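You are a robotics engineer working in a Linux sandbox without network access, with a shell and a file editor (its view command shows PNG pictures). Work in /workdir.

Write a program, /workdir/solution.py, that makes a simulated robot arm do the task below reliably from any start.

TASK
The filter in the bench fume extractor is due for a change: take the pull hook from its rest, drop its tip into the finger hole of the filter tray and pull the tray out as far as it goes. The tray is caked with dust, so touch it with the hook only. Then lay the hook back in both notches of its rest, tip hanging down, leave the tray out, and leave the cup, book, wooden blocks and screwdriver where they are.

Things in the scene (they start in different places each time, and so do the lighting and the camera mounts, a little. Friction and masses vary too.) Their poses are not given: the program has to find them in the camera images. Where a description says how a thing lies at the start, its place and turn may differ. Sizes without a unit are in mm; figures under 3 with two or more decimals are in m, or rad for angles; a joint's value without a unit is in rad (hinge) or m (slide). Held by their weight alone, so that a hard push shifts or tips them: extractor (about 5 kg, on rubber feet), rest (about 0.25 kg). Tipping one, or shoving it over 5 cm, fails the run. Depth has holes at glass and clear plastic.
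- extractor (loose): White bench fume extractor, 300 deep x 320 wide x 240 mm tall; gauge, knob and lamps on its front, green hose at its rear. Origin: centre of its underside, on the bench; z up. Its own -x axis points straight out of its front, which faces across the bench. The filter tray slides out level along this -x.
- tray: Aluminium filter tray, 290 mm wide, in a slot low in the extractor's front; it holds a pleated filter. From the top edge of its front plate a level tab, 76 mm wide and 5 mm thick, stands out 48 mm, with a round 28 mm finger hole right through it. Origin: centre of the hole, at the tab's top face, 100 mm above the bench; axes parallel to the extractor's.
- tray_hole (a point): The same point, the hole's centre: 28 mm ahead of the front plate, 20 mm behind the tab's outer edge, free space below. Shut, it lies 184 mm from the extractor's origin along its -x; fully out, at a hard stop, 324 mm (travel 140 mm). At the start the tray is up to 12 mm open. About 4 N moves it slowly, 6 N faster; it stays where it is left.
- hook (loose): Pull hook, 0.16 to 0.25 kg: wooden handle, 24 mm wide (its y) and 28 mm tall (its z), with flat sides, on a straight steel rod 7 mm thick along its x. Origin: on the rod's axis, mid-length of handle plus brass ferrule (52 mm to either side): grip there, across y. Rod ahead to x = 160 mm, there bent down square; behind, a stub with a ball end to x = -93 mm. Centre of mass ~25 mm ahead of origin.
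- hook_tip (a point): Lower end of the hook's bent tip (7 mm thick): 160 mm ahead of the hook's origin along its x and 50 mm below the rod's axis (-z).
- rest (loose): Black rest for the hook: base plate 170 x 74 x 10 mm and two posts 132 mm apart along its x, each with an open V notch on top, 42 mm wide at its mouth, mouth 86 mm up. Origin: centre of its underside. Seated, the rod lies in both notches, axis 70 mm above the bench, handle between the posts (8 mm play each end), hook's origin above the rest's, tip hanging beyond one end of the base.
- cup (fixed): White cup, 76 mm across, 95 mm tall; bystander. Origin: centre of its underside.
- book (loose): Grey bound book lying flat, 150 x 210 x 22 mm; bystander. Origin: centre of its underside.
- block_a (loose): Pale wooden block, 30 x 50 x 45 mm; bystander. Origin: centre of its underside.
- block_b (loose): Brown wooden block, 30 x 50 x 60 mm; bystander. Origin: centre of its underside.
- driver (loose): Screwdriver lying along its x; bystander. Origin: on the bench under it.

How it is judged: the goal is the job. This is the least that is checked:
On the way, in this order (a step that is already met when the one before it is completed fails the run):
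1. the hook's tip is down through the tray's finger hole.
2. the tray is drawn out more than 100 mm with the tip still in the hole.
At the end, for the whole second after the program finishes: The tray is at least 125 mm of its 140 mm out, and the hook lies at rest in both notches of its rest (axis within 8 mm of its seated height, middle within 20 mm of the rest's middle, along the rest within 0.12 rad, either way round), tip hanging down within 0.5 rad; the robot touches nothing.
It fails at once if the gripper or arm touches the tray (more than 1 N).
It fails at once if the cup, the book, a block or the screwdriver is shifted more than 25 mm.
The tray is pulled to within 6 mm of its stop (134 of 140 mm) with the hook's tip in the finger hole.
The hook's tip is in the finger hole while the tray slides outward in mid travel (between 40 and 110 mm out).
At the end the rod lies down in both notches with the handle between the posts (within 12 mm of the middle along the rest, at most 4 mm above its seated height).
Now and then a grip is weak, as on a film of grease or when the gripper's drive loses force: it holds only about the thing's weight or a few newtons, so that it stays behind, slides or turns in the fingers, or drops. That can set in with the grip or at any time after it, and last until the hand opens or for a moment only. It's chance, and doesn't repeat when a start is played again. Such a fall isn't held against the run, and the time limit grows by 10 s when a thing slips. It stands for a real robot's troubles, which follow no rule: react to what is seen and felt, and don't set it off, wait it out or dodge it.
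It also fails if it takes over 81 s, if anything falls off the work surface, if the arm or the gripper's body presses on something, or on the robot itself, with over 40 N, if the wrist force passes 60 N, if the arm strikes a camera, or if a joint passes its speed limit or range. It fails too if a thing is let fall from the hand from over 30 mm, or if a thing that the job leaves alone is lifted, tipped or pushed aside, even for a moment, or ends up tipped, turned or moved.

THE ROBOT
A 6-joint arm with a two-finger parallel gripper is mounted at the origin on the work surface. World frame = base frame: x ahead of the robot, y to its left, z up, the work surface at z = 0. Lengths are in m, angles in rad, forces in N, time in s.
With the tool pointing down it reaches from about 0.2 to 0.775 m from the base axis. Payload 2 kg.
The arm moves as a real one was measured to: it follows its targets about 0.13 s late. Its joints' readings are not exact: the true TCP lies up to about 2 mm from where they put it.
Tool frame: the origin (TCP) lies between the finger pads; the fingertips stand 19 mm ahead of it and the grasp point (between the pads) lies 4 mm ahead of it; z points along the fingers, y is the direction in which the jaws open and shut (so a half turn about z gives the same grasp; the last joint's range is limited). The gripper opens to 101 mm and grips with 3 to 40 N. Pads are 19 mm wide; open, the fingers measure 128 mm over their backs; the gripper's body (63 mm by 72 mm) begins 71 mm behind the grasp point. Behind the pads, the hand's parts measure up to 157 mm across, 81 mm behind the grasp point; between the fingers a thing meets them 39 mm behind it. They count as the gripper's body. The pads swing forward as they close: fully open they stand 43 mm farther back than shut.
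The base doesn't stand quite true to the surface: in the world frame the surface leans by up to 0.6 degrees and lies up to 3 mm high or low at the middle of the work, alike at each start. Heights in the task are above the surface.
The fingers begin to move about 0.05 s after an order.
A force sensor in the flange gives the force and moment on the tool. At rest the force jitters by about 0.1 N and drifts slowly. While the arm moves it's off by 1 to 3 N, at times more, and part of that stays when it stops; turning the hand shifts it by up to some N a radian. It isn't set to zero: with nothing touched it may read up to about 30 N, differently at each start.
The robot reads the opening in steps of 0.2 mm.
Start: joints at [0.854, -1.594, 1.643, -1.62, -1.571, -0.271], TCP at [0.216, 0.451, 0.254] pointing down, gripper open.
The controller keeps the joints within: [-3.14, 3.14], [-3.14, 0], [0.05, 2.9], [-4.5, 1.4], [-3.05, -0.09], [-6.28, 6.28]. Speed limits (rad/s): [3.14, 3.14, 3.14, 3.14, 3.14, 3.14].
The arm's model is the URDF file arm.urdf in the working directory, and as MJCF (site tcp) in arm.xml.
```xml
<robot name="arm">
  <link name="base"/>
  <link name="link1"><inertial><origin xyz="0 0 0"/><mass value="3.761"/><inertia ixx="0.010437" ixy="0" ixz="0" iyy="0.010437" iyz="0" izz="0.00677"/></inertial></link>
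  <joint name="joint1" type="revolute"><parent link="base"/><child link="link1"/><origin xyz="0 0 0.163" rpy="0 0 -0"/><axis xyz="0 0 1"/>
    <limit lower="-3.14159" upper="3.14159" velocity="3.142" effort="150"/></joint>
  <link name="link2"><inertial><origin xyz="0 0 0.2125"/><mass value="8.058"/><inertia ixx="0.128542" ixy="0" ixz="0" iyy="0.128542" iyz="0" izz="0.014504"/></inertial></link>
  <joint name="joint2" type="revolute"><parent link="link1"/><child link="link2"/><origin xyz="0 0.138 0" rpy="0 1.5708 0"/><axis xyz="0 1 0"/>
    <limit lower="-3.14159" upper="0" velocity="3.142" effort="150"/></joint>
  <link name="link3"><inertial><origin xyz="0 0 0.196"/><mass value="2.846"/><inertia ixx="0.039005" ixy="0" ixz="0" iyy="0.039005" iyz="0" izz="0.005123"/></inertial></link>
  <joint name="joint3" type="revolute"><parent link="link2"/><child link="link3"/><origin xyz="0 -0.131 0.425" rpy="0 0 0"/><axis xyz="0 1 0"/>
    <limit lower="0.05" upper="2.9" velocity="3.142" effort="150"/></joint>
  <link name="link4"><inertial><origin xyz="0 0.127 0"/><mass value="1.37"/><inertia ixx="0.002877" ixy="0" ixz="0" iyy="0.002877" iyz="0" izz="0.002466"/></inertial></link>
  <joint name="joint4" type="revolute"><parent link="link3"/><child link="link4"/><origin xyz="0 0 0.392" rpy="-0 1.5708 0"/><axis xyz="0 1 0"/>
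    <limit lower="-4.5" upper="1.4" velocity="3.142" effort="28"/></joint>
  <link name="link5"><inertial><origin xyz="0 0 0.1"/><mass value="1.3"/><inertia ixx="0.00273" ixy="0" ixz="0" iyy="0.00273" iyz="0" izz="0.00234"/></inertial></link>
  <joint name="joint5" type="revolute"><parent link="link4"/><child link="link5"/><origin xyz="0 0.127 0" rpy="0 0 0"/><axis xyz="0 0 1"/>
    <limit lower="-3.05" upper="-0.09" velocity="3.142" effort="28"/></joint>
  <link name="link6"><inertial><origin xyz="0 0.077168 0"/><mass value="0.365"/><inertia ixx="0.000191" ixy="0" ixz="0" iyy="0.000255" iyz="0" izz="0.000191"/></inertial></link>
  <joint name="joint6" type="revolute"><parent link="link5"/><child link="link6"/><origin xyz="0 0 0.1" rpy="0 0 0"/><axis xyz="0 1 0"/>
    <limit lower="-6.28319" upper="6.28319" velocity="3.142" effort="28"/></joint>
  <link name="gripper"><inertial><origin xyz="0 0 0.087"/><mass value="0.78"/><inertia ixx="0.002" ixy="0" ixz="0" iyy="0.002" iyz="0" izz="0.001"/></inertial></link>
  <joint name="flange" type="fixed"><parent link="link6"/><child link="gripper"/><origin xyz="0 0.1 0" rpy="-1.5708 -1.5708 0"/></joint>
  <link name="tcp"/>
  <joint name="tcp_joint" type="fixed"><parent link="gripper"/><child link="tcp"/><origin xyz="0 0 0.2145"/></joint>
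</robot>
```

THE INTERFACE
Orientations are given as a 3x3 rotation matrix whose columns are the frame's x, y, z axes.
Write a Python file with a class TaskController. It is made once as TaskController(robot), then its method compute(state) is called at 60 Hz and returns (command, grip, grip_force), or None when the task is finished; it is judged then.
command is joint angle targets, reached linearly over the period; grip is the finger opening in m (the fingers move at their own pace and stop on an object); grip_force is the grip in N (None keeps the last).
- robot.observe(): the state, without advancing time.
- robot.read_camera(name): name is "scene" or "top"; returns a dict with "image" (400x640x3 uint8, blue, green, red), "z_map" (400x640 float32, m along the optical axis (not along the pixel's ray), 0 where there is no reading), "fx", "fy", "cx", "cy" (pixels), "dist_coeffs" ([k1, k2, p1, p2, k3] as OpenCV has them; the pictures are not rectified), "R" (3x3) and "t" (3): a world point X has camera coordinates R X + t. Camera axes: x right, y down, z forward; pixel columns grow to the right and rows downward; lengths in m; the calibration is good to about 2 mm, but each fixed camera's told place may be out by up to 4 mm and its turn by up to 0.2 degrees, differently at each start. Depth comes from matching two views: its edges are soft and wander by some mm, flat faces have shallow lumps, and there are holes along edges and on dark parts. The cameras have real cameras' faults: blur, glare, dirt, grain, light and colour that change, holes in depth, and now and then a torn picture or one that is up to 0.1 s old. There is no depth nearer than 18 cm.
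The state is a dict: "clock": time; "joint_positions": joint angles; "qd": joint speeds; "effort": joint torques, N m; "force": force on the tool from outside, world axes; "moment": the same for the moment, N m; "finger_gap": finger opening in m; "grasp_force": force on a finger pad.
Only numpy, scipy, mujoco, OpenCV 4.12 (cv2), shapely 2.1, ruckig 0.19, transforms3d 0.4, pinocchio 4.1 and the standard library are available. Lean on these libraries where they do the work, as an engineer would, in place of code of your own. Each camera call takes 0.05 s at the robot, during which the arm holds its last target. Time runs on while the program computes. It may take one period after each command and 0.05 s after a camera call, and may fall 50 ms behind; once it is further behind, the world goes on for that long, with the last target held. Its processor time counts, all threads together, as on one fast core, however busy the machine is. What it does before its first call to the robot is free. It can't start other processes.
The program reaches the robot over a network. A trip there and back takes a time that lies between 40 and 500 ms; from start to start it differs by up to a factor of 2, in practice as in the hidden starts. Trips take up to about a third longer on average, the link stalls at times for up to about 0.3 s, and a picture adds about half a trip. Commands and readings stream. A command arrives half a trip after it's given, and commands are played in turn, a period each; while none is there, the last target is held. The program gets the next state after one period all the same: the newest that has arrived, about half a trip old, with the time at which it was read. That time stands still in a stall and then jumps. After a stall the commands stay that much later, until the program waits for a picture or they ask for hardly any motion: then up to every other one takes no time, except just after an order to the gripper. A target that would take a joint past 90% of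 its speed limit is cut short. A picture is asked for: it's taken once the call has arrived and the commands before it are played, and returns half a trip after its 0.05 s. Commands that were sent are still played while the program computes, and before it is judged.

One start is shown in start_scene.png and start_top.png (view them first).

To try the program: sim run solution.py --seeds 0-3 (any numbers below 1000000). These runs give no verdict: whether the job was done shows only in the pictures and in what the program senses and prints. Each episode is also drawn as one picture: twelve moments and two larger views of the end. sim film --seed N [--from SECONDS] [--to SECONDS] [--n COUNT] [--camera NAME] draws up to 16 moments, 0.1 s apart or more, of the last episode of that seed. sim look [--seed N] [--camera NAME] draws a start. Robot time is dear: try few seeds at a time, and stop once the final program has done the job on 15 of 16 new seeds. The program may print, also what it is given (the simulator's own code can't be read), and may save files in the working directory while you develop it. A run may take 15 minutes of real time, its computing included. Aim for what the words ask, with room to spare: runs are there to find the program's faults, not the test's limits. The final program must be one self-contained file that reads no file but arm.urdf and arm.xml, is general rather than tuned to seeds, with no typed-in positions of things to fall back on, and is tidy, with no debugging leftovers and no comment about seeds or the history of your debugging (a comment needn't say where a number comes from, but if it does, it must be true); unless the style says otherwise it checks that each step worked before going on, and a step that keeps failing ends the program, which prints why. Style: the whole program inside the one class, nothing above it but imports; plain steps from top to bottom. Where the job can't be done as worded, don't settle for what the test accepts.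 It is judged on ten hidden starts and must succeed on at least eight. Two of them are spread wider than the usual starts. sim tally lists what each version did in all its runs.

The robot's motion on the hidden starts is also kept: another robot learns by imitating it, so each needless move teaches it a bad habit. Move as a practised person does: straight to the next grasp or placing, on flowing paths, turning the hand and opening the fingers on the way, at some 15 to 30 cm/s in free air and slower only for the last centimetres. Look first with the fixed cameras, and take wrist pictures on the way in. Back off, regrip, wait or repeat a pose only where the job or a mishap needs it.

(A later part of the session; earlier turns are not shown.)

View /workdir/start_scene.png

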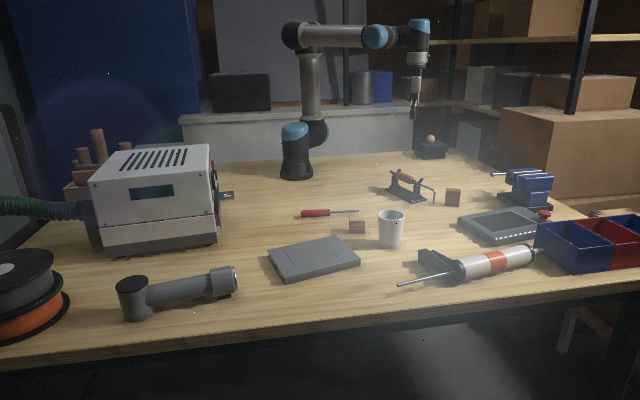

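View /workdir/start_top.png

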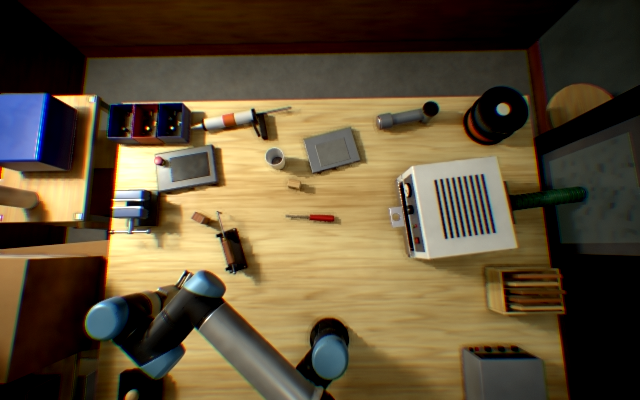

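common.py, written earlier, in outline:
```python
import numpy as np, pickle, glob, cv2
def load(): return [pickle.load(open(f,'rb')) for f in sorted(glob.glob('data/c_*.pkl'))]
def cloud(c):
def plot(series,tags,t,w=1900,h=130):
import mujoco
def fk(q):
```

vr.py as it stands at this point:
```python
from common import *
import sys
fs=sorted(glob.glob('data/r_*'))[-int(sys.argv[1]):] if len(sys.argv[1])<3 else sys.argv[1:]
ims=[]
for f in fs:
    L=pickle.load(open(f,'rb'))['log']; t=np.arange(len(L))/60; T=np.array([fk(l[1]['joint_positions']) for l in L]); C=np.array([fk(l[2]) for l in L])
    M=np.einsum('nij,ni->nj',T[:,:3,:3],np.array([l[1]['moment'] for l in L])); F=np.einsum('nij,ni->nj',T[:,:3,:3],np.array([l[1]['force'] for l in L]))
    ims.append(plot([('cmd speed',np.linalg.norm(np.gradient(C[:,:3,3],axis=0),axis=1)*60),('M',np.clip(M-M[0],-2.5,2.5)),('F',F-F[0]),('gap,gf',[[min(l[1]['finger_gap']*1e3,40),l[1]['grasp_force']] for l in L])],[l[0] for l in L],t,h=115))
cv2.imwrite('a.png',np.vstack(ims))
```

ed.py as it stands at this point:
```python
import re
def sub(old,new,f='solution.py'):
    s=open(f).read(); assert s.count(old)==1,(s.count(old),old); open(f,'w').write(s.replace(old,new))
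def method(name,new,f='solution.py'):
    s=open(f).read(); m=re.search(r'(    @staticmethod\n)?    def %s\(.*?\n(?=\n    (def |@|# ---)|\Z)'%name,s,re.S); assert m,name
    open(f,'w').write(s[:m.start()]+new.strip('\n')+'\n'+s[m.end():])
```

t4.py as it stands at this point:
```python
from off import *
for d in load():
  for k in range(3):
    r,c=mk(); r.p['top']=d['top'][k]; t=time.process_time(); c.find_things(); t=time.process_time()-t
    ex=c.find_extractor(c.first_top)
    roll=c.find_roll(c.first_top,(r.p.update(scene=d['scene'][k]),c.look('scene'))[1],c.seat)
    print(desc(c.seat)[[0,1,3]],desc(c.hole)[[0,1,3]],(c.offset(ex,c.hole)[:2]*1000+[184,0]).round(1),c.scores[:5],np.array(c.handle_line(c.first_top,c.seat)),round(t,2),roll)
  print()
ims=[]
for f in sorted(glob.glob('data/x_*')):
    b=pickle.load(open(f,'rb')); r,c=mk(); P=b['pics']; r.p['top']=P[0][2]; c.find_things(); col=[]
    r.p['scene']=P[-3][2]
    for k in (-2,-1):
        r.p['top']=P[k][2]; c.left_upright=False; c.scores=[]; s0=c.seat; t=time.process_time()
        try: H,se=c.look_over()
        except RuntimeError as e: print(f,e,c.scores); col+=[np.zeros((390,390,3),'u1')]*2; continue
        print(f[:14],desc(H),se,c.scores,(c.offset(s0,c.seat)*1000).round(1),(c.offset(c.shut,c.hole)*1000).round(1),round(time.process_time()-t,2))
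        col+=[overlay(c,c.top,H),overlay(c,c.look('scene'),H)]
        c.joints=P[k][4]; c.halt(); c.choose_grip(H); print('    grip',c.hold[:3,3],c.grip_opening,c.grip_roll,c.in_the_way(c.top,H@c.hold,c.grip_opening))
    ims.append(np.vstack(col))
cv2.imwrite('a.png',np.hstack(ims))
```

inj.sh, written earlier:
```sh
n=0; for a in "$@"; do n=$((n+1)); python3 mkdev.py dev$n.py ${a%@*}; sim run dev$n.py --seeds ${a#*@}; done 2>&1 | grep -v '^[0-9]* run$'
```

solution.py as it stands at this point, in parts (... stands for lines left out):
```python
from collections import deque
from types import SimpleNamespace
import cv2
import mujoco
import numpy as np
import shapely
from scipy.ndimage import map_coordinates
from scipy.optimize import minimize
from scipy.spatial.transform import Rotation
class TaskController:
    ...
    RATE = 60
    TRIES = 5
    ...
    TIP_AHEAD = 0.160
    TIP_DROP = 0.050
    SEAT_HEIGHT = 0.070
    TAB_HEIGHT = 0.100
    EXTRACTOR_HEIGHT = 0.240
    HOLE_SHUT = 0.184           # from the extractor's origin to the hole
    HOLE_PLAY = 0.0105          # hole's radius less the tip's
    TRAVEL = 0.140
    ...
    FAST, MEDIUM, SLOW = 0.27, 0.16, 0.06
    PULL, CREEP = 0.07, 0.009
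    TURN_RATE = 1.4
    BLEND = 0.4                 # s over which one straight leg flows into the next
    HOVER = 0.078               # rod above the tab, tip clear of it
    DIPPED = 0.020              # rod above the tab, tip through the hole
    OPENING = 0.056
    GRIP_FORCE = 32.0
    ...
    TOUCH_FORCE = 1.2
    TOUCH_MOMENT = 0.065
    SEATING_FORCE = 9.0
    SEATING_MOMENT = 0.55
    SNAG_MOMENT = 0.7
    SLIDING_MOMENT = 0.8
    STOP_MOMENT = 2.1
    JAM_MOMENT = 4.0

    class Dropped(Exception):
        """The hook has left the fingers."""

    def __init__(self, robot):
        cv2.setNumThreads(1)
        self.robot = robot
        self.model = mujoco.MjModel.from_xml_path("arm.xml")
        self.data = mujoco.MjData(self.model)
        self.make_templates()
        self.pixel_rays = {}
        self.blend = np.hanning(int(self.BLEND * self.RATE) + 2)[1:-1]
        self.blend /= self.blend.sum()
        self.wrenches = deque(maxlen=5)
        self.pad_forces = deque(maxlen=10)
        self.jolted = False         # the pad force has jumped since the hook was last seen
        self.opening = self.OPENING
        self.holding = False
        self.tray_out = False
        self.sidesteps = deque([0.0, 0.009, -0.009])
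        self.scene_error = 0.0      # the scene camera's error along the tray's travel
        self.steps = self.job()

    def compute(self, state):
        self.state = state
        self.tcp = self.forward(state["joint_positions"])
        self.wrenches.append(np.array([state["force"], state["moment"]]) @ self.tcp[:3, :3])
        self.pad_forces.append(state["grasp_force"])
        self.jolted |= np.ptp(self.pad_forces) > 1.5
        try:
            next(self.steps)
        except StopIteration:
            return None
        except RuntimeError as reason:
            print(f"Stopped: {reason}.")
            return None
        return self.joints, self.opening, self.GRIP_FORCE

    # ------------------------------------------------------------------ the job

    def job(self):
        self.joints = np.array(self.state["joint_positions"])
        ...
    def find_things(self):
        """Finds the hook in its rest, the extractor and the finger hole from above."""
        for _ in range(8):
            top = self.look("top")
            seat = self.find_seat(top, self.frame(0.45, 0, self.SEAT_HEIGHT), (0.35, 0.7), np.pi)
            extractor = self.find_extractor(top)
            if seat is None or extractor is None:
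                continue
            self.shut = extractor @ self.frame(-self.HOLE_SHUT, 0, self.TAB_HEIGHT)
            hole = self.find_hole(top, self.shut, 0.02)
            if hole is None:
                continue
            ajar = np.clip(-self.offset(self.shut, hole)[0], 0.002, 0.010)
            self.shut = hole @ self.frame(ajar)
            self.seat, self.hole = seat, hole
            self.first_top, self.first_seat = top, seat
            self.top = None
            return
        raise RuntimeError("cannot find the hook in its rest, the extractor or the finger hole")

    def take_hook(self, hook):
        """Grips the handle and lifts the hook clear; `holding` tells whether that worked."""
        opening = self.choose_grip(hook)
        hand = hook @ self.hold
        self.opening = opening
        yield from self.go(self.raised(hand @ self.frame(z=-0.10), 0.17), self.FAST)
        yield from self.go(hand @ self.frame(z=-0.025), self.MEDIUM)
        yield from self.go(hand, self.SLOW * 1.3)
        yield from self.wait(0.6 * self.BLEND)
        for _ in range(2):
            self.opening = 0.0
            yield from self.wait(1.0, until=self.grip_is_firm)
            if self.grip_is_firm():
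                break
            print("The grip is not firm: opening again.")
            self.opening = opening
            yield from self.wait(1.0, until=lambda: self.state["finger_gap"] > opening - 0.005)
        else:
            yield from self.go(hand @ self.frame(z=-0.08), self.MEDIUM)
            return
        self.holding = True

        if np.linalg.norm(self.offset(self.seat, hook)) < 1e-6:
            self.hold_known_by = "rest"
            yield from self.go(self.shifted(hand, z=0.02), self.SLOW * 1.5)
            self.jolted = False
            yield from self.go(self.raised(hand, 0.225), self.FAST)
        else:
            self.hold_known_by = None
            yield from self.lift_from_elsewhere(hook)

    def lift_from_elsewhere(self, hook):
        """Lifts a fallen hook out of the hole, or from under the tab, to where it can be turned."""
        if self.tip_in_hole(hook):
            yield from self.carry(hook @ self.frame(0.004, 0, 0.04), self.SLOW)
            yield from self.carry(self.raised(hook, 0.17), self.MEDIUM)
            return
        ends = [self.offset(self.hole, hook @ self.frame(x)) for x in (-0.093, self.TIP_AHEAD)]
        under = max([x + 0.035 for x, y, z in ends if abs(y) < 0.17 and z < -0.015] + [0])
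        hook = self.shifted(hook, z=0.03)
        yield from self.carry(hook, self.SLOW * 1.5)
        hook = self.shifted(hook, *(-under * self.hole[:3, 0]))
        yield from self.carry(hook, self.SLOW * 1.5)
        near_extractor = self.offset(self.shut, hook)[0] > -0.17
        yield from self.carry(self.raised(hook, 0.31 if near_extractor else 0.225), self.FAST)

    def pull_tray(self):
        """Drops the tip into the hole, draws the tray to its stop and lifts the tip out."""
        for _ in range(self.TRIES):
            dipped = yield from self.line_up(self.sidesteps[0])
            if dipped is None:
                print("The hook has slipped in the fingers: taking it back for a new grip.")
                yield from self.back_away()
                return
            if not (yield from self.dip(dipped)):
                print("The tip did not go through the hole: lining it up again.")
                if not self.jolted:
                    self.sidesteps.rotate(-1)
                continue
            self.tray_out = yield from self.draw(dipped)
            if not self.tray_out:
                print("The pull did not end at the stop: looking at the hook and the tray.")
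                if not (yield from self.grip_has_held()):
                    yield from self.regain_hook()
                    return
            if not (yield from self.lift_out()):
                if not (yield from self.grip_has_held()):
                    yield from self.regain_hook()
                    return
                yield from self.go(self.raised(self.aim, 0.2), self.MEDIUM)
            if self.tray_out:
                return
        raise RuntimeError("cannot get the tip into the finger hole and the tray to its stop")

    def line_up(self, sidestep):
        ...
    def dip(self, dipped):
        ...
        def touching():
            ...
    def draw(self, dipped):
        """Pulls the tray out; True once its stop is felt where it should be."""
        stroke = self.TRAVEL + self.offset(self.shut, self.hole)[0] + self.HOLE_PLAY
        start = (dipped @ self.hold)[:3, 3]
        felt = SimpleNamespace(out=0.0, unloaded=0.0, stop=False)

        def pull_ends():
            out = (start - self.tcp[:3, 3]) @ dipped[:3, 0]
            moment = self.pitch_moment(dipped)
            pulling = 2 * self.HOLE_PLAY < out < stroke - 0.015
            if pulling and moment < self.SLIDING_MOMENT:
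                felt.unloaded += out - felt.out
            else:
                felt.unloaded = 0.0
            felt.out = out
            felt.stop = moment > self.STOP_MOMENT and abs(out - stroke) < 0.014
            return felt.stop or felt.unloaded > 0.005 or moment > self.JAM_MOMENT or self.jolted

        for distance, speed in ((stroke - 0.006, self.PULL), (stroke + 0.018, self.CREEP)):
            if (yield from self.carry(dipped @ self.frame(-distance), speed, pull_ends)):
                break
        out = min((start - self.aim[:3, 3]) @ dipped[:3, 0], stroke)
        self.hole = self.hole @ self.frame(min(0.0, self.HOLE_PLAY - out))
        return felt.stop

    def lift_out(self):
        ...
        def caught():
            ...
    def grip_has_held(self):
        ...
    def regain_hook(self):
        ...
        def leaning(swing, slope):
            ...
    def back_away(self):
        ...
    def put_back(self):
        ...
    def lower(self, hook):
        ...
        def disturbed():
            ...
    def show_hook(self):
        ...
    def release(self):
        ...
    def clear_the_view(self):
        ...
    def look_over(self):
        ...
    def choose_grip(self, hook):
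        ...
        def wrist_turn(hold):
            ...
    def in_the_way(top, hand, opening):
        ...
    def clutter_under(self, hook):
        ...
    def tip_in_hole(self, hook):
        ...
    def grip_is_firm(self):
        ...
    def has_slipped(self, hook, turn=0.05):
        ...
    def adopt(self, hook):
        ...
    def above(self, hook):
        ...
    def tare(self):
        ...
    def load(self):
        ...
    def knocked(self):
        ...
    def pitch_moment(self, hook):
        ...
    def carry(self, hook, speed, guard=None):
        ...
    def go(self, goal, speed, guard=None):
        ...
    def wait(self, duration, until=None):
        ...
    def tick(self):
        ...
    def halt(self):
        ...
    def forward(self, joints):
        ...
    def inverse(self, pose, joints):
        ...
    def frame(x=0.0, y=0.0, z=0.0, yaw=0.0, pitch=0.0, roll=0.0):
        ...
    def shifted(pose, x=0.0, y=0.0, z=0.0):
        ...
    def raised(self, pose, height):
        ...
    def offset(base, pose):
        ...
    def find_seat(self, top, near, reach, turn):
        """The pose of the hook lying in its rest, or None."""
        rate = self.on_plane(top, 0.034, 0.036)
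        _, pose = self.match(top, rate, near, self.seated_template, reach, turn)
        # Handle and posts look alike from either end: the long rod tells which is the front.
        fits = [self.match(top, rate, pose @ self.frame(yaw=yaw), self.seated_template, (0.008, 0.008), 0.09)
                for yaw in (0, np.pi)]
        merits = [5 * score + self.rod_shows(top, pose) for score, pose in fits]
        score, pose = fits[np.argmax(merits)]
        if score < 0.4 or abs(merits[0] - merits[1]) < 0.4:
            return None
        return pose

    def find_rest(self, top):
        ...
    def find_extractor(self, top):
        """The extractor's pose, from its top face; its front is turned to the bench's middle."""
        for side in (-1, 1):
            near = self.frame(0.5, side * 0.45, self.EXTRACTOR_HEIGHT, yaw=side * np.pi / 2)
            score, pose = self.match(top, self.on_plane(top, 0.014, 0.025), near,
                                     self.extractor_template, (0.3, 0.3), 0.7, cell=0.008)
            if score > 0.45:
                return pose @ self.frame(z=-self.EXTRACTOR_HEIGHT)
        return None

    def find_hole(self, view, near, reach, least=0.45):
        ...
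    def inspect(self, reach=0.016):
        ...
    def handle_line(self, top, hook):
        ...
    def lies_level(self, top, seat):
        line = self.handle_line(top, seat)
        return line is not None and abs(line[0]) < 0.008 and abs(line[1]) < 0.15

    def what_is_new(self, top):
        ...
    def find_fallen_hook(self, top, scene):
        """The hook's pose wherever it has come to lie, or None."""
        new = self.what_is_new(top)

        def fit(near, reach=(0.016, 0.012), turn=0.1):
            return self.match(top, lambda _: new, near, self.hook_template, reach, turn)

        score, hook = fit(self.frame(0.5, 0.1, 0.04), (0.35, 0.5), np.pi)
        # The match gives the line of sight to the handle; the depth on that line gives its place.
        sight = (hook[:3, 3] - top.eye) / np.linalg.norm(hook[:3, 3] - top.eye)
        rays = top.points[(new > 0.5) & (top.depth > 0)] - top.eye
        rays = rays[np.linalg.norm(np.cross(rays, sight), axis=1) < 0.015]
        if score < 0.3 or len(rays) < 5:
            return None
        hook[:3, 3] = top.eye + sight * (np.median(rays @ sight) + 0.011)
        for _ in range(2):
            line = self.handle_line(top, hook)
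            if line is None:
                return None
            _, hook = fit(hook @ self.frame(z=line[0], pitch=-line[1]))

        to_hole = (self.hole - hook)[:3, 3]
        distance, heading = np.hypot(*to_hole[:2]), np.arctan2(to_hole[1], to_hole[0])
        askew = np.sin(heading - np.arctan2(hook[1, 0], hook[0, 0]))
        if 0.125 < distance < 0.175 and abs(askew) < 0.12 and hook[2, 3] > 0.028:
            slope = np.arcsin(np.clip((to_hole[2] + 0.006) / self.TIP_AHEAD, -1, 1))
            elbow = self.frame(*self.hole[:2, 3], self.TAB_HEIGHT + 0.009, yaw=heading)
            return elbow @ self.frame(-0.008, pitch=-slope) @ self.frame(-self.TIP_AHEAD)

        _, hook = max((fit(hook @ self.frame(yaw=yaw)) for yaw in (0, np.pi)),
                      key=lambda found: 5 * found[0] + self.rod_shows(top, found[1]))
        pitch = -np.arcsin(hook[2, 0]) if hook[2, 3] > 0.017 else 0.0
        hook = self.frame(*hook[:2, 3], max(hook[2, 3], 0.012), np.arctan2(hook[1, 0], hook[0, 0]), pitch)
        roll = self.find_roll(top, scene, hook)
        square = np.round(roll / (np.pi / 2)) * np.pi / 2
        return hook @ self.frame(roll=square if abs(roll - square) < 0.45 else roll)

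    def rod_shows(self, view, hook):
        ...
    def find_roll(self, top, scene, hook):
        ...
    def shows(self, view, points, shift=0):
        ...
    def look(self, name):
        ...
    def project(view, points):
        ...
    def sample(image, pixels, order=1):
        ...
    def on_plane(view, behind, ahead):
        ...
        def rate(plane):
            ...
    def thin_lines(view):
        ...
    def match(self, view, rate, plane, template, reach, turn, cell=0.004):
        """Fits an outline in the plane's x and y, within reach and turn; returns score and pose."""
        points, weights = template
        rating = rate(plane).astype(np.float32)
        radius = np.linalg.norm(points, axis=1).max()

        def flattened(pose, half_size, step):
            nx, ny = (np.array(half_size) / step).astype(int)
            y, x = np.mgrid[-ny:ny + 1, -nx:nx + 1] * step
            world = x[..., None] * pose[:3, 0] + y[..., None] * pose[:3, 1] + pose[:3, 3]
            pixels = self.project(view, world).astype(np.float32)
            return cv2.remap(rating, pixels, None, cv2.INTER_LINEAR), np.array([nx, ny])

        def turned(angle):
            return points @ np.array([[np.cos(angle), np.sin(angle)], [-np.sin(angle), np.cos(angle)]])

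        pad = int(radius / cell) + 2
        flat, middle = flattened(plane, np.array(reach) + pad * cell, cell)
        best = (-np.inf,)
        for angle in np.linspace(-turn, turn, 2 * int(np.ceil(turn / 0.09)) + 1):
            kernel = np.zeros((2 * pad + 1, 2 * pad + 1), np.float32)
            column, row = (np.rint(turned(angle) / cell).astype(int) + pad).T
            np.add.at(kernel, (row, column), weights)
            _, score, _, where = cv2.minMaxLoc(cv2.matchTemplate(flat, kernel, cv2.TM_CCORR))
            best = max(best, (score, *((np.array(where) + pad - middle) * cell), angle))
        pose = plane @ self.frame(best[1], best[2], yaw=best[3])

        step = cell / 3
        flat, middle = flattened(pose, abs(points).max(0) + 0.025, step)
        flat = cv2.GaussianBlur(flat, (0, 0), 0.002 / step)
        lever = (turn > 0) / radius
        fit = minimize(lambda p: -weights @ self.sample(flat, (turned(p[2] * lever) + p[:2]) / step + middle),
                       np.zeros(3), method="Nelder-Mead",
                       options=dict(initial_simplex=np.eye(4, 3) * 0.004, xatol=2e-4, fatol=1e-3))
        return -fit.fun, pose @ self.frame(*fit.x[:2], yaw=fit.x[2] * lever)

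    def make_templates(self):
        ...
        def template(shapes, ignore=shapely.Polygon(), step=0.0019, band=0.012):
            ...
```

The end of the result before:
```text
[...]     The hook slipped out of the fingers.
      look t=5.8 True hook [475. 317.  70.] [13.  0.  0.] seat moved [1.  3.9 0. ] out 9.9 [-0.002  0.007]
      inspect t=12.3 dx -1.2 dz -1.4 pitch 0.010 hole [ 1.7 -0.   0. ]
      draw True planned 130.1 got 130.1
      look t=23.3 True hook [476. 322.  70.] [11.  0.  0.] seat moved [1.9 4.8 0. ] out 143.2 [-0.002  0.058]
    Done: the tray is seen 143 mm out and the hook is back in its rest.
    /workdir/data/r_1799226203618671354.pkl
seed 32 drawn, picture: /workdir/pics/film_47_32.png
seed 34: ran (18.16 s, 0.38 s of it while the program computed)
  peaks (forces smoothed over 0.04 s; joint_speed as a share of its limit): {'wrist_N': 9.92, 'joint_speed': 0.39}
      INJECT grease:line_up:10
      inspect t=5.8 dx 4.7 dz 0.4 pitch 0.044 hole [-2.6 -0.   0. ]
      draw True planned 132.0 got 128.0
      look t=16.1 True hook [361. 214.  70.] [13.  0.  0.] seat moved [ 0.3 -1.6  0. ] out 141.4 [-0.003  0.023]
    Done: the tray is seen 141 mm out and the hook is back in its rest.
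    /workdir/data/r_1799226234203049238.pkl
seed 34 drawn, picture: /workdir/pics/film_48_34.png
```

```bash
cd /workdir; python3 - <<'E'
from common import *
o=[]
for f in sorted(glob.glob('data/r_*')):
    L=pickle.load(open(f,'rb'))['log']; tags=[l[0] for l in L]
    if 'draw' not in tags: continue
    j=tags.index('draw'); K=L[j:j+125]; T=[fk(l[1]['joint_positions']) for l in K]
    M=np.array([l[1]['moment']@t[:3,:3]*np.sign(-t[1,0]) for l,t in zip(K,T)]); M-=np.median(M[:5],0)
    o.append(np.median(M[75:120],0))
o=np.array(o); print(np.sort(o[:,1]).round(2)); print(np.sort(o[:,0]/o[:,1]).round(2))
E
python3 vr.py data/r_1799226203618671354.pkl data/r_1799226156318829452.pkl; sed -n 335,560p solution.py
```

View /workdir/a.png

```text
[-0.17  0.05  1.27  1.27  1.43  1.44  1.47  1.47  1.48  1.48  1.48  1.48  1.49  1.49  1.49  1.49  1.5   1.5   1.51  1.51  1.52  1.53  1.53  1.55  1.56  1.56
  1.57  1.58  1.61]
[-0.5  -0.39 -0.38 -0.17 -0.1  -0.1  -0.05 -0.02 -0.    0.    0.01  0.03  0.03  0.04  0.05  0.07  0.08  0.13  0.16  0.17  0.19  0.29  0.35  0.37  0.39  0.39
  0.41  0.52  0.54]
                nudge -= 0.007 * np.sign(self.pitch_moment(self.seat))
            self.hold_known_by = None
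            yield from self.go(self.raised(self.aim, 0.24), self.MEDIUM)
        raise RuntimeError("cannot lower the hook into its rest")

    def lower(self, hook):
        """Brings the hook down to this pose; False if it slips or meets something before that."""
        self.tare()

        def disturbed():
            if self.above(hook) > 0.085 or np.linalg.norm(self.offset(hook, self.tcp)) > 0.1:
                self.tare()
            pressed = (abs(self.pitch_moment(self.seat)) > self.SEATING_MOMENT
                       or self.load()[0][2] > self.SEATING_FORCE)
            slipped = self.above(hook) > 0.03 and (self.jolted or self.knocked())
            return slipped or (pressed and self.above(hook) > 0.006)

        legs = [(0.125, self.FAST)]
        if self.hold_known_by == "rest":
            legs += [(0.02, self.MEDIUM), (0.0, self.SLOW * 0.8)]
        else:
            legs += [(0.05, self.MEDIUM), (0.028, self.SLOW), (0.0, self.SLOW * 0.35)]
        for height, speed in legs:
            if (yield from self.carry(self.shifted(hook, z=height), speed, disturbed)):
                return False
        if (yield from self.wait(self.BLEND, until=disturbed)):
            self.halt()
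            return False
        return True

    def show_hook(self):
        """Holds the hook side-on to the scene camera and notes how it lies in the fingers."""
        hand = self.shut @ self.frame(-0.3, 0, 0.15, roll=-self.grip_roll) @ self.square_hold
        yield from self.go(hand, self.FAST)
        self.adopt((yield from self.inspect())[0])

    def release(self):
        self.holding = False
        self.opening = self.grip_opening
        wide = self.grip_opening - 0.014
        if not (yield from self.wait(1.5, until=lambda: self.state["finger_gap"] > wide)):
            raise RuntimeError("the fingers do not open")
        yield from self.go(self.aim @ self.frame(z=-0.07), self.MEDIUM)

    def clear_the_view(self):
        """Takes the hand back to where it started, out of the cameras' way."""
        if np.linalg.norm(self.offset(self.seat, self.aim)[:2]) > 0.1:
            yield from self.go(self.raised(self.aim, 0.2), self.FAST)
        heading = np.arctan2(self.aim[1, 0], self.aim[0, 0])
        yield from self.go(self.frame(*self.home[:3, 3], yaw=heading, roll=np.pi), self.FAST)
        yield from self.wait(self.BLEND)

    def look_over(self):
        """Checks the tray and the hook; returns the hook's pose and whether it is seated."""
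        for attempt in range(4):
            self.top = top = self.look("top")
            hole = self.find_hole(top, self.shut @ self.frame(-self.TRAVEL / 2), 0.09)
            if hole is None:
                continue
            self.hole = hole
            out = -self.offset(self.shut, hole)[0]
            self.tray_out = self.tray_out and out > self.TRAVEL - 0.012
            seat = self.find_seat(top, self.seat, (0.04, 0.04), 0.3)
            if seat is not None and self.lies_level(top, seat):
                self.seat = seat
                roll = 0 if self.left_upright else self.find_roll(top, self.look("scene"), seat)
                return seat @ self.frame(roll=roll), roll == 0
            if self.left_upright and attempt == 0:
                continue
            hook = self.find_fallen_hook(top, self.look("scene"))
            if hook is not None:
                self.find_rest(top)
                return hook, False
        raise RuntimeError("cannot see the hook or the tray's tab")

    # ------------------------------------------------------------------ the grip

    def choose_grip(self, hook):
        """Sets `hold`, the hand's pose in the hook's frame; returns the opening to come in with."""
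        roll = np.arctan2(hook[2, 1], hook[2, 2])
        self.grip_roll = 0 if abs(roll) < 1.0 else -np.round(roll / (np.pi / 2)) * np.pi / 2
        sink = max(0.002, 0.021 - hook[2, 3])
        down = self.frame(roll=self.grip_roll) @ self.frame(z=sink, roll=np.pi)

        def wrist_turn(hold):
            relative = self.aim[:3, :3].T @ (hook @ hold)[:3, :3]
            turn = np.arctan2(relative[1, 0], relative[0, 0])
            return abs(turn) + 10 * (abs(self.joints[5] + turn) > np.pi)

        self.square_hold = min(down, down @ self.frame(yaw=np.pi), key=wrist_turn)
        options = [(self.frame(x) @ self.square_hold, opening)
                   for opening in (self.OPENING, 0.042) for x in (0, 0.014, 0.026, -0.014, -0.028)]
        if self.top is not None:
            options.sort(key=lambda option: self.in_the_way(self.top, hook @ option[0], option[1]) // 3)
            if self.in_the_way(self.top, hook @ options[0][0], options[0][1]) > 20:
                raise RuntimeError("there is no room for the fingers round the hook's handle")
        self.hold, self.grip_opening = options[0]
        if not 0.2 < np.hypot(*(hook @ self.hold)[:2, 3]) < 0.8:
            raise RuntimeError("the hook is out of reach")
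        return self.grip_opening

    @staticmethod
    def in_the_way(top, hand, opening):
        """Counts the depth readings where the fingers or the gripper's body would be."""
        points = top.points[top.height > 0.014]
        x, y, z = ((points - hand[:3, 3]) @ hand[:3, :3]).T
        x, y = abs(x), abs(y)
        fingers = (x < 0.015) & (y > 0.021) & (y < opening / 2 + 0.018) & (z < 0.018)
        linkage = (x < 0.02) & (y < opening / 2 + 0.028) & (z < -0.025)
        body = (x < 0.04) & (y < 0.045) & (z < -0.06)
        return np.count_nonzero((fingers | linkage | body) & (z > -0.2))

    def clutter_under(self, hook):
        """Counts the first picture's depth readings where hook and hand would be at this pose."""
        top = self.first_top
        x, y, z = ((top.points[top.height > 0.012] - hook[:3, 3]) @ hook[:3, :3]).T
        under_handle = (x > -0.105) & (x < 0.06) & (abs(y) < 0.024) & (z > -0.022)
        return np.count_nonzero(under_handle) + self.in_the_way(top, hook @ self.hold, self.grip_opening)

    def tip_in_hole(self, hook):
        x, y, z = self.offset(self.hole, hook @ self.frame(self.TIP_AHEAD))
        return np.hypot(x, y) < 0.024 and -0.008 < z < self.TIP_DROP

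    def grip_is_firm(self):
        return 0.020 < self.state["finger_gap"] < 0.031 and self.state["grasp_force"] > 15

    def has_slipped(self, hook, turn=0.05):
        """Whether the hook, as seen, is turned or shifted by more than the camera can be wrong."""
        change = self.hold @ np.linalg.inv(self.aim) @ hook
        return abs(change[2, 0]) > turn or abs(change[0, 3]) > 0.015 or abs(change[2, 3]) > 0.014

    def adopt(self, hook):
        self.hold = np.linalg.inv(hook) @ self.aim
        self.hold_known_by = "camera"

    def above(self, hook):
        """How far the hand is, by its joints' readings, above where it holds the hook at this pose."""
        return self.tcp[2, 3] - (hook @ self.hold)[2, 3]

    def tare(self):
        self.bias = np.median(self.wrenches, axis=0)

    def load(self):
        """Force and moment since the last tare, in world axes, with brief spikes left out."""
        return (np.median(self.wrenches, axis=0) - self.bias) @ self.tcp[:3, :3].T

    def knocked(self):
        """Whether the moment about the jaws' axis shows a spike, as when the hook swings and stops."""
        moments = np.array(self.wrenches)[:, 1, 1]
        return abs(moments[2] - np.median(moments)) > 0.15

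    def pitch_moment(self, hook):
        """Positive when the hook's tip is pushed up or held back in a pull."""
        return -self.load()[1] @ hook[:3, 1]

    # ------------------------------------------------------------------ moving

    def carry(self, hook, speed, guard=None):
        return (yield from self.go(hook @ self.hold, speed, guard))

    def go(self, goal, speed, guard=None):
        """Runs the aim straight to the goal, the hand flowing after it; True if the guard halts it."""
        start = self.aim
        shift = goal[:3, 3] - start[:3, 3]
        turn = Rotation.from_matrix(goal[:3, :3] @ start[:3, :3].T).as_rotvec()
        duration = max(np.linalg.norm(shift) / speed, np.linalg.norm(turn) / self.TURN_RATE)
        for share in np.linspace(0, 1, int(duration * self.RATE) + 2)[1:]:
            if guard and guard():
                self.halt()
                return True
            self.aim = self.shifted(start, *(share * shift))
            self.aim[:3, :3] = cv2.Rodrigues(share * turn)[0] @ start[:3, :3]
            yield from self.tick()
        return False

    def wait(self, duration, until=None):
        """Keeps the aim where it is; True if `until` came true first."""
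        for _ in range(int(duration * self.RATE)):
            if until and until():
                return True
            yield from self.tick()
        return False

    def tick(self):
        if self.holding and self.state["finger_gap"] < 0.003:
            raise self.Dropped
        self.aims.append(self.aim)
        pose = np.tensordot(self.blend, np.array(self.aims), 1)
        u, _, vt = np.linalg.svd(pose[:3, :3])
        pose[:3, :3] = u @ vt
        self.joints = self.inverse(pose, self.joints)
        yield

    def halt(self):
        """Makes the pose last commanded the aim."""
        self.aim = self.forward(self.joints)
        self.aims = deque([self.aim] * len(self.blend), maxlen=len(self.blend))

    def forward(self, joints):
        self.data.qpos[:] = joints
        mujoco.mj_kinematics(self.model, self.data)
        pose = np.eye(4)
        pose[:3, :3] = self.data.site("tcp").xmat.reshape(3, 3)
        pose[:3, 3] = self.data.site("tcp").xpos
        return pose

    def inverse(self, pose, joints):
        jacobian = np.zeros((6, 6))
        start = joints
        for _ in range(3):
            now = self.forward(joints)
            mujoco.mj_comPos(self.model, self.data)
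            mujoco.mj_jacSite(self.model, self.data, jacobian[:3], jacobian[3:], 0)
            turn = Rotation.from_matrix(pose[:3, :3] @ now[:3, :3].T).as_rotvec()
            error = np.r_[pose[:3, 3] - now[:3, 3], turn]
            joints = joints + jacobian.T @ np.linalg.solve(
                jacobian @ jacobian.T + 1e-5 * np.eye(6), error)
        low, high = self.model.jnt_range.T
        if (np.any(joints < low + 0.02) or np.any(joints > high - 0.02)
                or abs(joints - start).max() * self.RATE > 4):
            raise RuntimeError("the arm cannot follow the path within its joints' limits")
        return joints

    @staticmethod
    def frame(x=0.0, y=0.0, z=0.0, yaw=0.0, pitch=0.0, roll=0.0):
        pose = np.eye(4)
```

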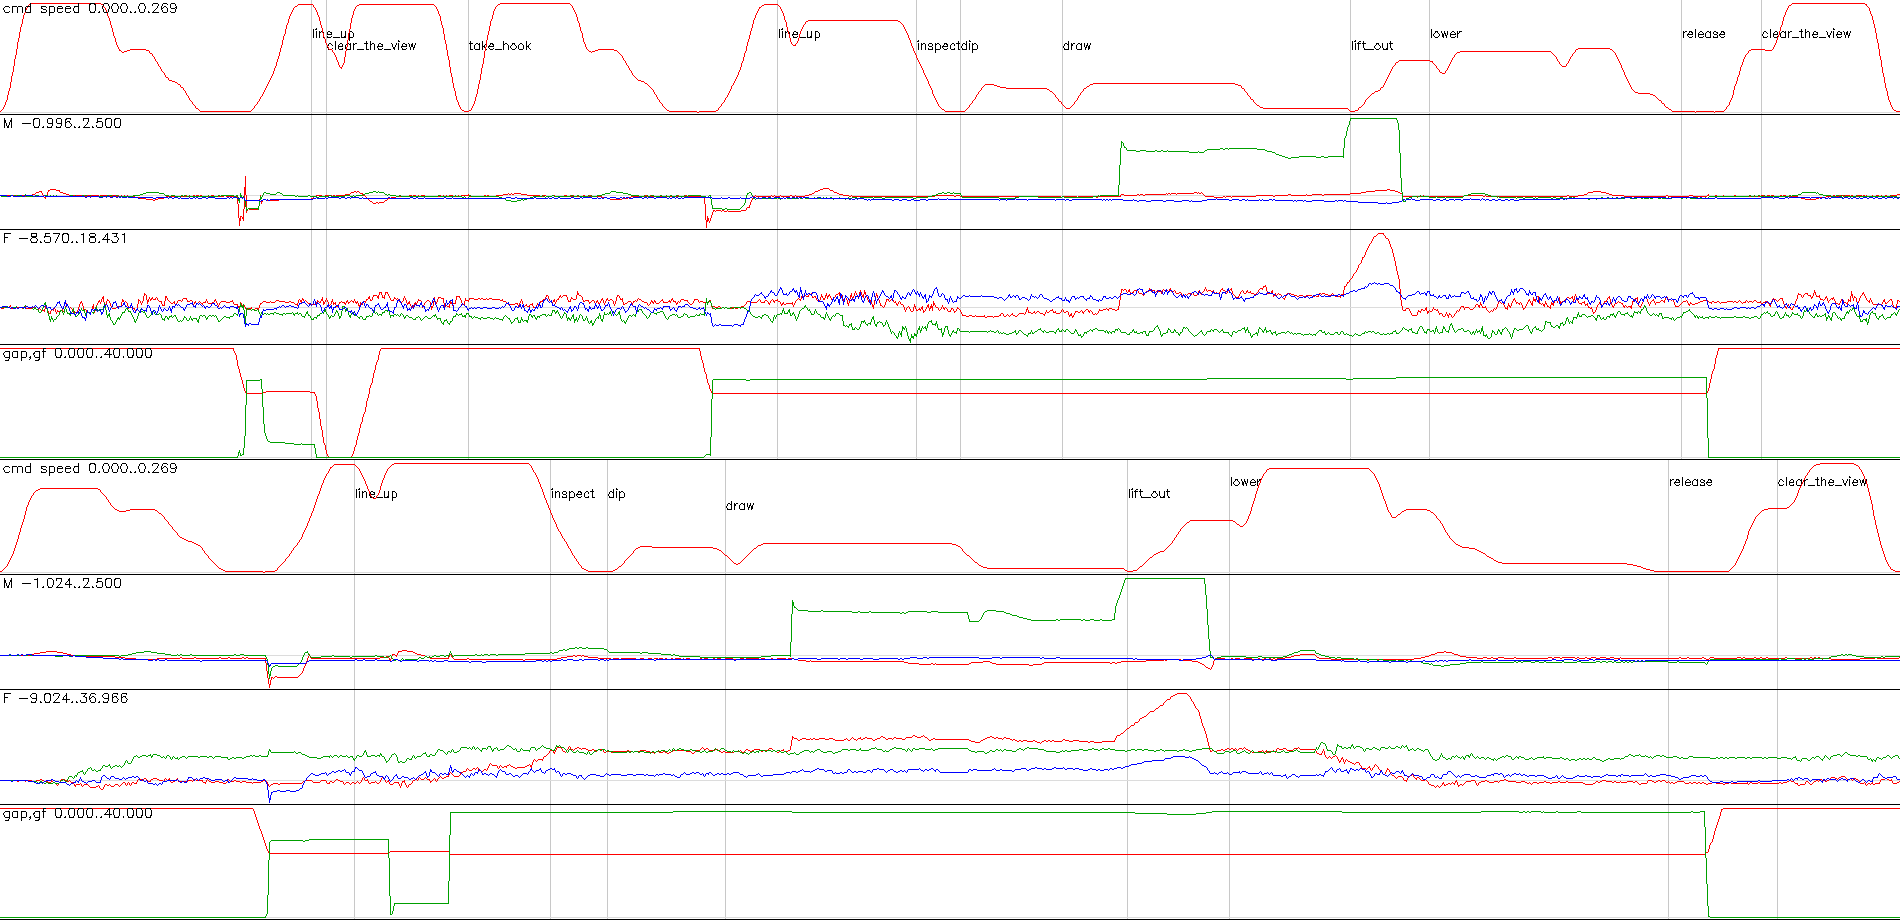

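```bash
cd /workdir; python3 - <<'E'
from ed import *
method('take_hook','''
    def take_hook(self, hook):
        """Grips the handle and lifts the hook clear; `holding` tells whether that worked."""
        self.choose_grip(hook)
        hand = hook @ self.hold
        self.opening = self.grip_opening
        yield from self.go(self.raised(hand @ self.frame(z=-0.10), 0.17), self.FAST)
        yield from self.go(hand @ self.frame(z=-0.025), self.MEDIUM)
        for _ in range(3):
            yield from self.go(hand, self.SLOW * 1.3)
            yield from self.wait(0.6 * self.BLEND)
            self.opening = 0.0
            self.holding = yield from self.wait(1.0, until=self.grip_is_firm)
            if self.holding and (yield from self.lift(hook)):
                return
            print("The grip is not firm: opening to grip again.")
            yield from self.open_fingers()
        yield from self.go(hand @ self.frame(z=-0.08), self.MEDIUM)

    def lift(self, hook):
        """Lifts the hook to where it can be turned; False if the grip gives way at the very start."""
        in_rest = np.allclose(hook[:3, 3], self.seat[:3, 3])
        self.hold_known_by = "rest" if in_rest and not self.tray_out else None
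        if in_rest:
            legs = [(self.shifted(hook, z=0.02), self.SLOW * 1.5), (self.raised(hook, 0.223), self.FAST)]
        elif self.tip_in_hole(hook):
            legs = [(hook @ self.frame(0.004, 0, 0.04), self.SLOW), (self.raised(hook, 0.17), self.MEDIUM)]
        else:
            ends = [self.offset(self.hole, hook @ self.frame(x)) for x in (-0.093, self.TIP_AHEAD)]
            under_tray = max([x + 0.035 for x, y, z in ends if abs(y) < 0.17 and z < -0.015] + [0])
            off_bench = self.shifted(hook, z=0.03)
            free = self.shifted(off_bench, *(-under_tray * self.hole[:3, 0]))
            height = 0.31 if self.offset(self.shut, free)[0] > -0.17 else 0.223
            legs = [(off_bench, self.SLOW * 1.5), (free, self.SLOW * 1.5),
                    (self.raised(free, height), self.FAST)]

        def giving_way():
            risen = self.forward(self.joints)[2, 3] - (hook @ self.hold)[2, 3]
            return risen < 0.02 and not self.grip_is_firm()

        for pose, speed in legs:
            if (yield from self.carry(pose, speed, giving_way)):
                return False
        return True
''')
s=open('solution.py').read(); i=s.index('    def lift_from_elsewhere'); j=s.index('    def pull_tray'); open('solution.py','w').write(s[:i]+s[j:])
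method('release','''
    def release(self):
        yield from self.open_fingers()
        yield from self.go(self.aim @ self.frame(z=-0.07), self.MEDIUM)

    def open_fingers(self):
        self.holding = False
        self.opening = self.grip_opening
        wide = self.grip_opening - 0.010
        if not (yield from self.wait(1.5, until=lambda: self.state["finger_gap"] > wide)):
            raise RuntimeError("the fingers do not open")
''')
sub("""            raise RuntimeError("the hook is out of reach")
        return self.grip_opening
""","""            raise RuntimeError("the hook is out of reach")
""")
sub("Sets `hold`, the hand's pose in the hook's frame; returns the opening to come in with.","Chooses the sides to grip, the place along the handle and the opening to come in with.")
sub("abs(line[0]) < 0.008 and abs(line[1]) < 0.15","-0.010 < line[0] < 0.006 and abs(line[1]) < 0.17")
method('__init__','''
    def __init__(self, robot):
        cv2.setNumThreads(1)
        self.robot = robot
        self.model = mujoco.MjModel.from_xml_path("arm.xml")
        self.data = mujoco.MjData(self.model)
        self.make_templates()
        self.pixel_rays = {}
        self.blend = np.hanning(int(self.BLEND * self.RATE) + 2)[1:-1]
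        self.blend /= self.blend.sum()

        # What is known of the scene.
        self.seat = None            # the hook's pose when it lies in the rest
        self.hole = None            # the finger hole's pose now
        self.shut = None            # the finger hole's pose with the tray shut
        self.top = None             # the latest picture from above, after the first
        self.tray_out = False       # the tray's stop has been felt
        self.scene_error = 0.0      # the scene camera's error along the tray's travel
        self.sidesteps = deque([0.0, 0.009, -0.009])

        # What is known of the grip.
        self.opening = self.OPENING
        self.holding = False
        self.hold = None            # the hand's pose in the hook's frame
        self.square_hold = None     # the same for a true grip at the hook's origin
        self.hold_known_by = None   # "rest", "camera", or None if the hook must be looked at
        self.grip_roll = 0          # the hand's turn about the rod; 0 with the tip hanging down
        self.jolted = False         # the pad force has jumped since the hook was last seen
        self.wrenches = deque(maxlen=5)
        self.pad_forces = deque(maxlen=10)

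        self.steps = self.job()
''')
sub("            self.top = None\n            return","            return")
sub("""            seat = self.find_seat(top, self.frame(0.45, 0, self.SEAT_HEIGHT), (0.35, 0.7), np.pi)""","""            seat = self.find_seat(top, self.frame(self.AREA_MIDDLE, 0, self.SEAT_HEIGHT), self.AREA, np.pi)""")
sub("fit(self.frame(0.5, 0.1, 0.04), (0.35, 0.5), np.pi)","fit(self.frame(self.AREA_MIDDLE, 0, 0.04), self.AREA, np.pi)")
sub("self.frame(0.5, side * 0.45,","self.frame(self.AREA_MIDDLE, side * 0.45,")
sub("self.extractor_template, (0.3, 0.3), 0.7","self.extractor_template, (self.AREA[0], 0.3), 0.7")
sub("""    # Motion.
""","""    # The part of the bench that is searched: its middle's x and its half sizes.
    AREA_MIDDLE = 0.48
    AREA = (0.35, 0.65)

    # Motion.
""")
sub("""        fit = minimize(lambda p: -weights @ self.sample(flat, (turned(p[2] * lever) + p[:2]) / step + middle),
                       np.zeros(3), method="Nelder-Mead",
""","""
        def misfit(change):
            return -weights @ self.sample(flat, (turned(change[2] * lever) + change[:2]) / step + middle)

        fit = minimize(misfit, np.zeros(3), method="Nelder-Mead",
""")
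sub("""        fits = [self.match(top, rate, pose @ self.frame(yaw=yaw), self.seated_template, (0.008, 0.008), 0.09)
                for yaw in (0, np.pi)]""","""        fits = [self.match(top, rate, pose @ self.frame(yaw=yaw), self.seated_template,
                           (0.008, 0.008), 0.09) for yaw in (0, np.pi)]""")
sub("""        hook = self.frame(*hook[:2, 3], max(hook[2, 3], 0.012), np.arctan2(hook[1, 0], hook[0, 0]), pitch)
""","""        heading = np.arctan2(hook[1, 0], hook[0, 0])
        hook = self.frame(*hook[:2, 3], max(hook[2, 3], 0.012), heading, pitch)
""")
sub("""        to_hole = (self.hole - hook)[:3, 3]
""","""        # A raised handle that points at the hole from a rod's length away hangs from the tab.
        to_hole = (self.hole - hook)[:3, 3]
""")
sub("""    def tick(self):
""","""    def tick(self):
        \"\"\"Sends one command: the smoothed mean of the latest aims.\"\"\"
""")
sub("""        felt = SimpleNamespace(""","""        # A hand that moves without the tray's load has missed the hole or is sliding on the handle.
        felt = SimpleNamespace(""")
E
python3 t4.py | grep x_ | cut -c1-70; bash inj.sh weak:lift:3@35 drop:lift:22@36 drop:lift:36@37 miss:x:0@32 | grep -v printed
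```

```text
data/x_back_17 [491.6 -20.8  42.4 -86.9 -24.6   0. ] False [0.65, 0.15
data/x_back_17 [490.9 -20.7  41.  -87.1 -25.1   0. ] False [0.64, 0.15
data/x_carry_1 [583.2   4.8  13.  -96.    0.  -90. ] False [0.67, 0.11
data/x_carry_1 [582.5   1.5  14.2 -96.4   0.  -90. ] False [0.69, 0.17
data/x_carry_1 [485.8 117.9  21.6 -68.6  -7.    0. ] False [0.69, 0.13
data/x_carry_1 [487.2 118.   22.9 -68.7  -4.9   0. ] False [0.69, 0.13
data/x_pull_17 [617.    8.2  40.5 -96.5 -25.3   0. ] False [0.64, 0.13
data/x_pull_17 [615.8  11.   45.  -96.  -23.6   0. ] False [0.67, 0.13
data/x_weak_17 [624.6 -39.2  20.2 -99.8  -6.2   0. ] False [0.67, 0.13
data/x_weak_17 [ 624.9  -38.    21.  -101.    -9.2    0. ] False [0.69
data/x_weakpul [434.  -41.4  41.1 -88.4 -25.1   0. ] False [0.64, 0.14
data/x_weakpul [432.6 -42.7  43.8 -88.1 -24.    0. ] False [0.64, 0.12
seed 35: ran (19.74 s, 0.39 s of it while the program computed)
  peaks (forces smoothed over 0.04 s; joint_speed as a share of its limit): {'wrist_N': 19.81, 'joint_speed': 0.33}
      INJECT weak:lift:3
    The grip is not firm: opening to grip again.
      inspect t=7.1 dx 1.8 dz -1.7 pitch -0.022 hole [-2.3 -0.   0. ]
      draw True planned 138.0 got 140.2
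      look t=17.9 True hook [365. 377.  70.] [12.  0.  0.] seat moved [-1.6 -0.2  0. ] out 143.6 [-0.001  0.026]
    Done: the tray is seen 144 mm out and the hook is back in its rest.
    /workdir/data/r_1799226380130217357.pkl
seed 35 drawn, picture: /workdir/pics/film_49_35.png
seed 36: ran (26.03 s, 0.54 s of it while the program computed)
  peaks (forces smoothed over 0.04 s; joint_speed as a share of its limit): {'wrist_N': 20.66, 'joint_speed': 0.35}
      INJECT drop:lift:22
    The hook slipped out of the fingers.
      look t=6.6 True hook [401. 214.  70.] [-8.  0.  0.] seat moved [-0.1 -2.9  0. ] out 7.5 [-0.002 -0.066]
      inspect t=13.1 dx -6.4 dz -2.8 pitch -0.009 hole [-8.3  0.   0. ]
      draw True planned 132.5 got 133.6
      look t=24.1 True hook [402. 211.  70.] [-7.  0.  0.] seat moved [ 0.8 -3.5  0. ] out 140.6 [-0.001 -0.05 ]
    Done: the tray is seen 141 mm out and the hook is back in its rest.
    /workdir/data/r_1799226420353017863.pkl
seed 36 drawn, picture: /workdir/pics/film_50_36.png
seed 37: ran (24.71 s, 0.56 s of it while the program computed)
  peaks (forces smoothed over 0.04 s; joint_speed as a share of its limit): {'wrist_N': 17.69, 'joint_speed': 0.4}
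      INJECT drop:lift:36
    The hook slipped out of the fingers.
      look t=6.2 True hook [413. 353.  70.] [-11.   0.   0.] seat moved [1.1 0.5 0. ] out 3.1 [-0.003 -0.042]
      inspect t=12.2 dx -6.3 dz -4.3 pitch -0.014 hole [-0.5 -0.  -0. ]
      draw True planned 136.9 got 140.7
      look t=22.9 True hook [412. 353.  70.] [-11.   0.   0.] seat moved [-0.8 -0.2  0. ] out 139.3 [-0.003  0.007]
    Done: the tray is seen 139 mm out and the hook is back in its rest.
    /workdir/data/r_1799226461033066071.pkl
seed 37 drawn, picture: /workdir/pics/film_51_37.png
seed 32: ran (24.44 s, 0.41 s of it while the program computed)
  peaks (forces smoothed over 0.04 s; joint_speed as a share of its limit): {'wrist_N': 24.96, 'joint_speed': 0.34}
    The grip is not firm: opening to grip again.
      inspect t=7.6 dx -2.1 dz 2.1 pitch -0.015 hole [ 0.1 -0.   0. ]
    The tip did not go through the hole: lining it up again.
      inspect t=10.1 dx 1.3 dz 3.6 pitch -0.128 hole [6.3 0.  0. ]
      draw True planned 130.0 got 131.3
      look t=22.5 True hook [474. 316.  70.] [12.  0.  0.] seat moved [-0.4  3.9  0. ] out 142.6 [-0.003 -0.005]
    Done: the tray is seen 143 mm out and the hook is back in its rest.
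    /workdir/data/r_1799226495090115350.pkl
seed 32 drawn, picture: /workdir/pics/film_52_32.png
```

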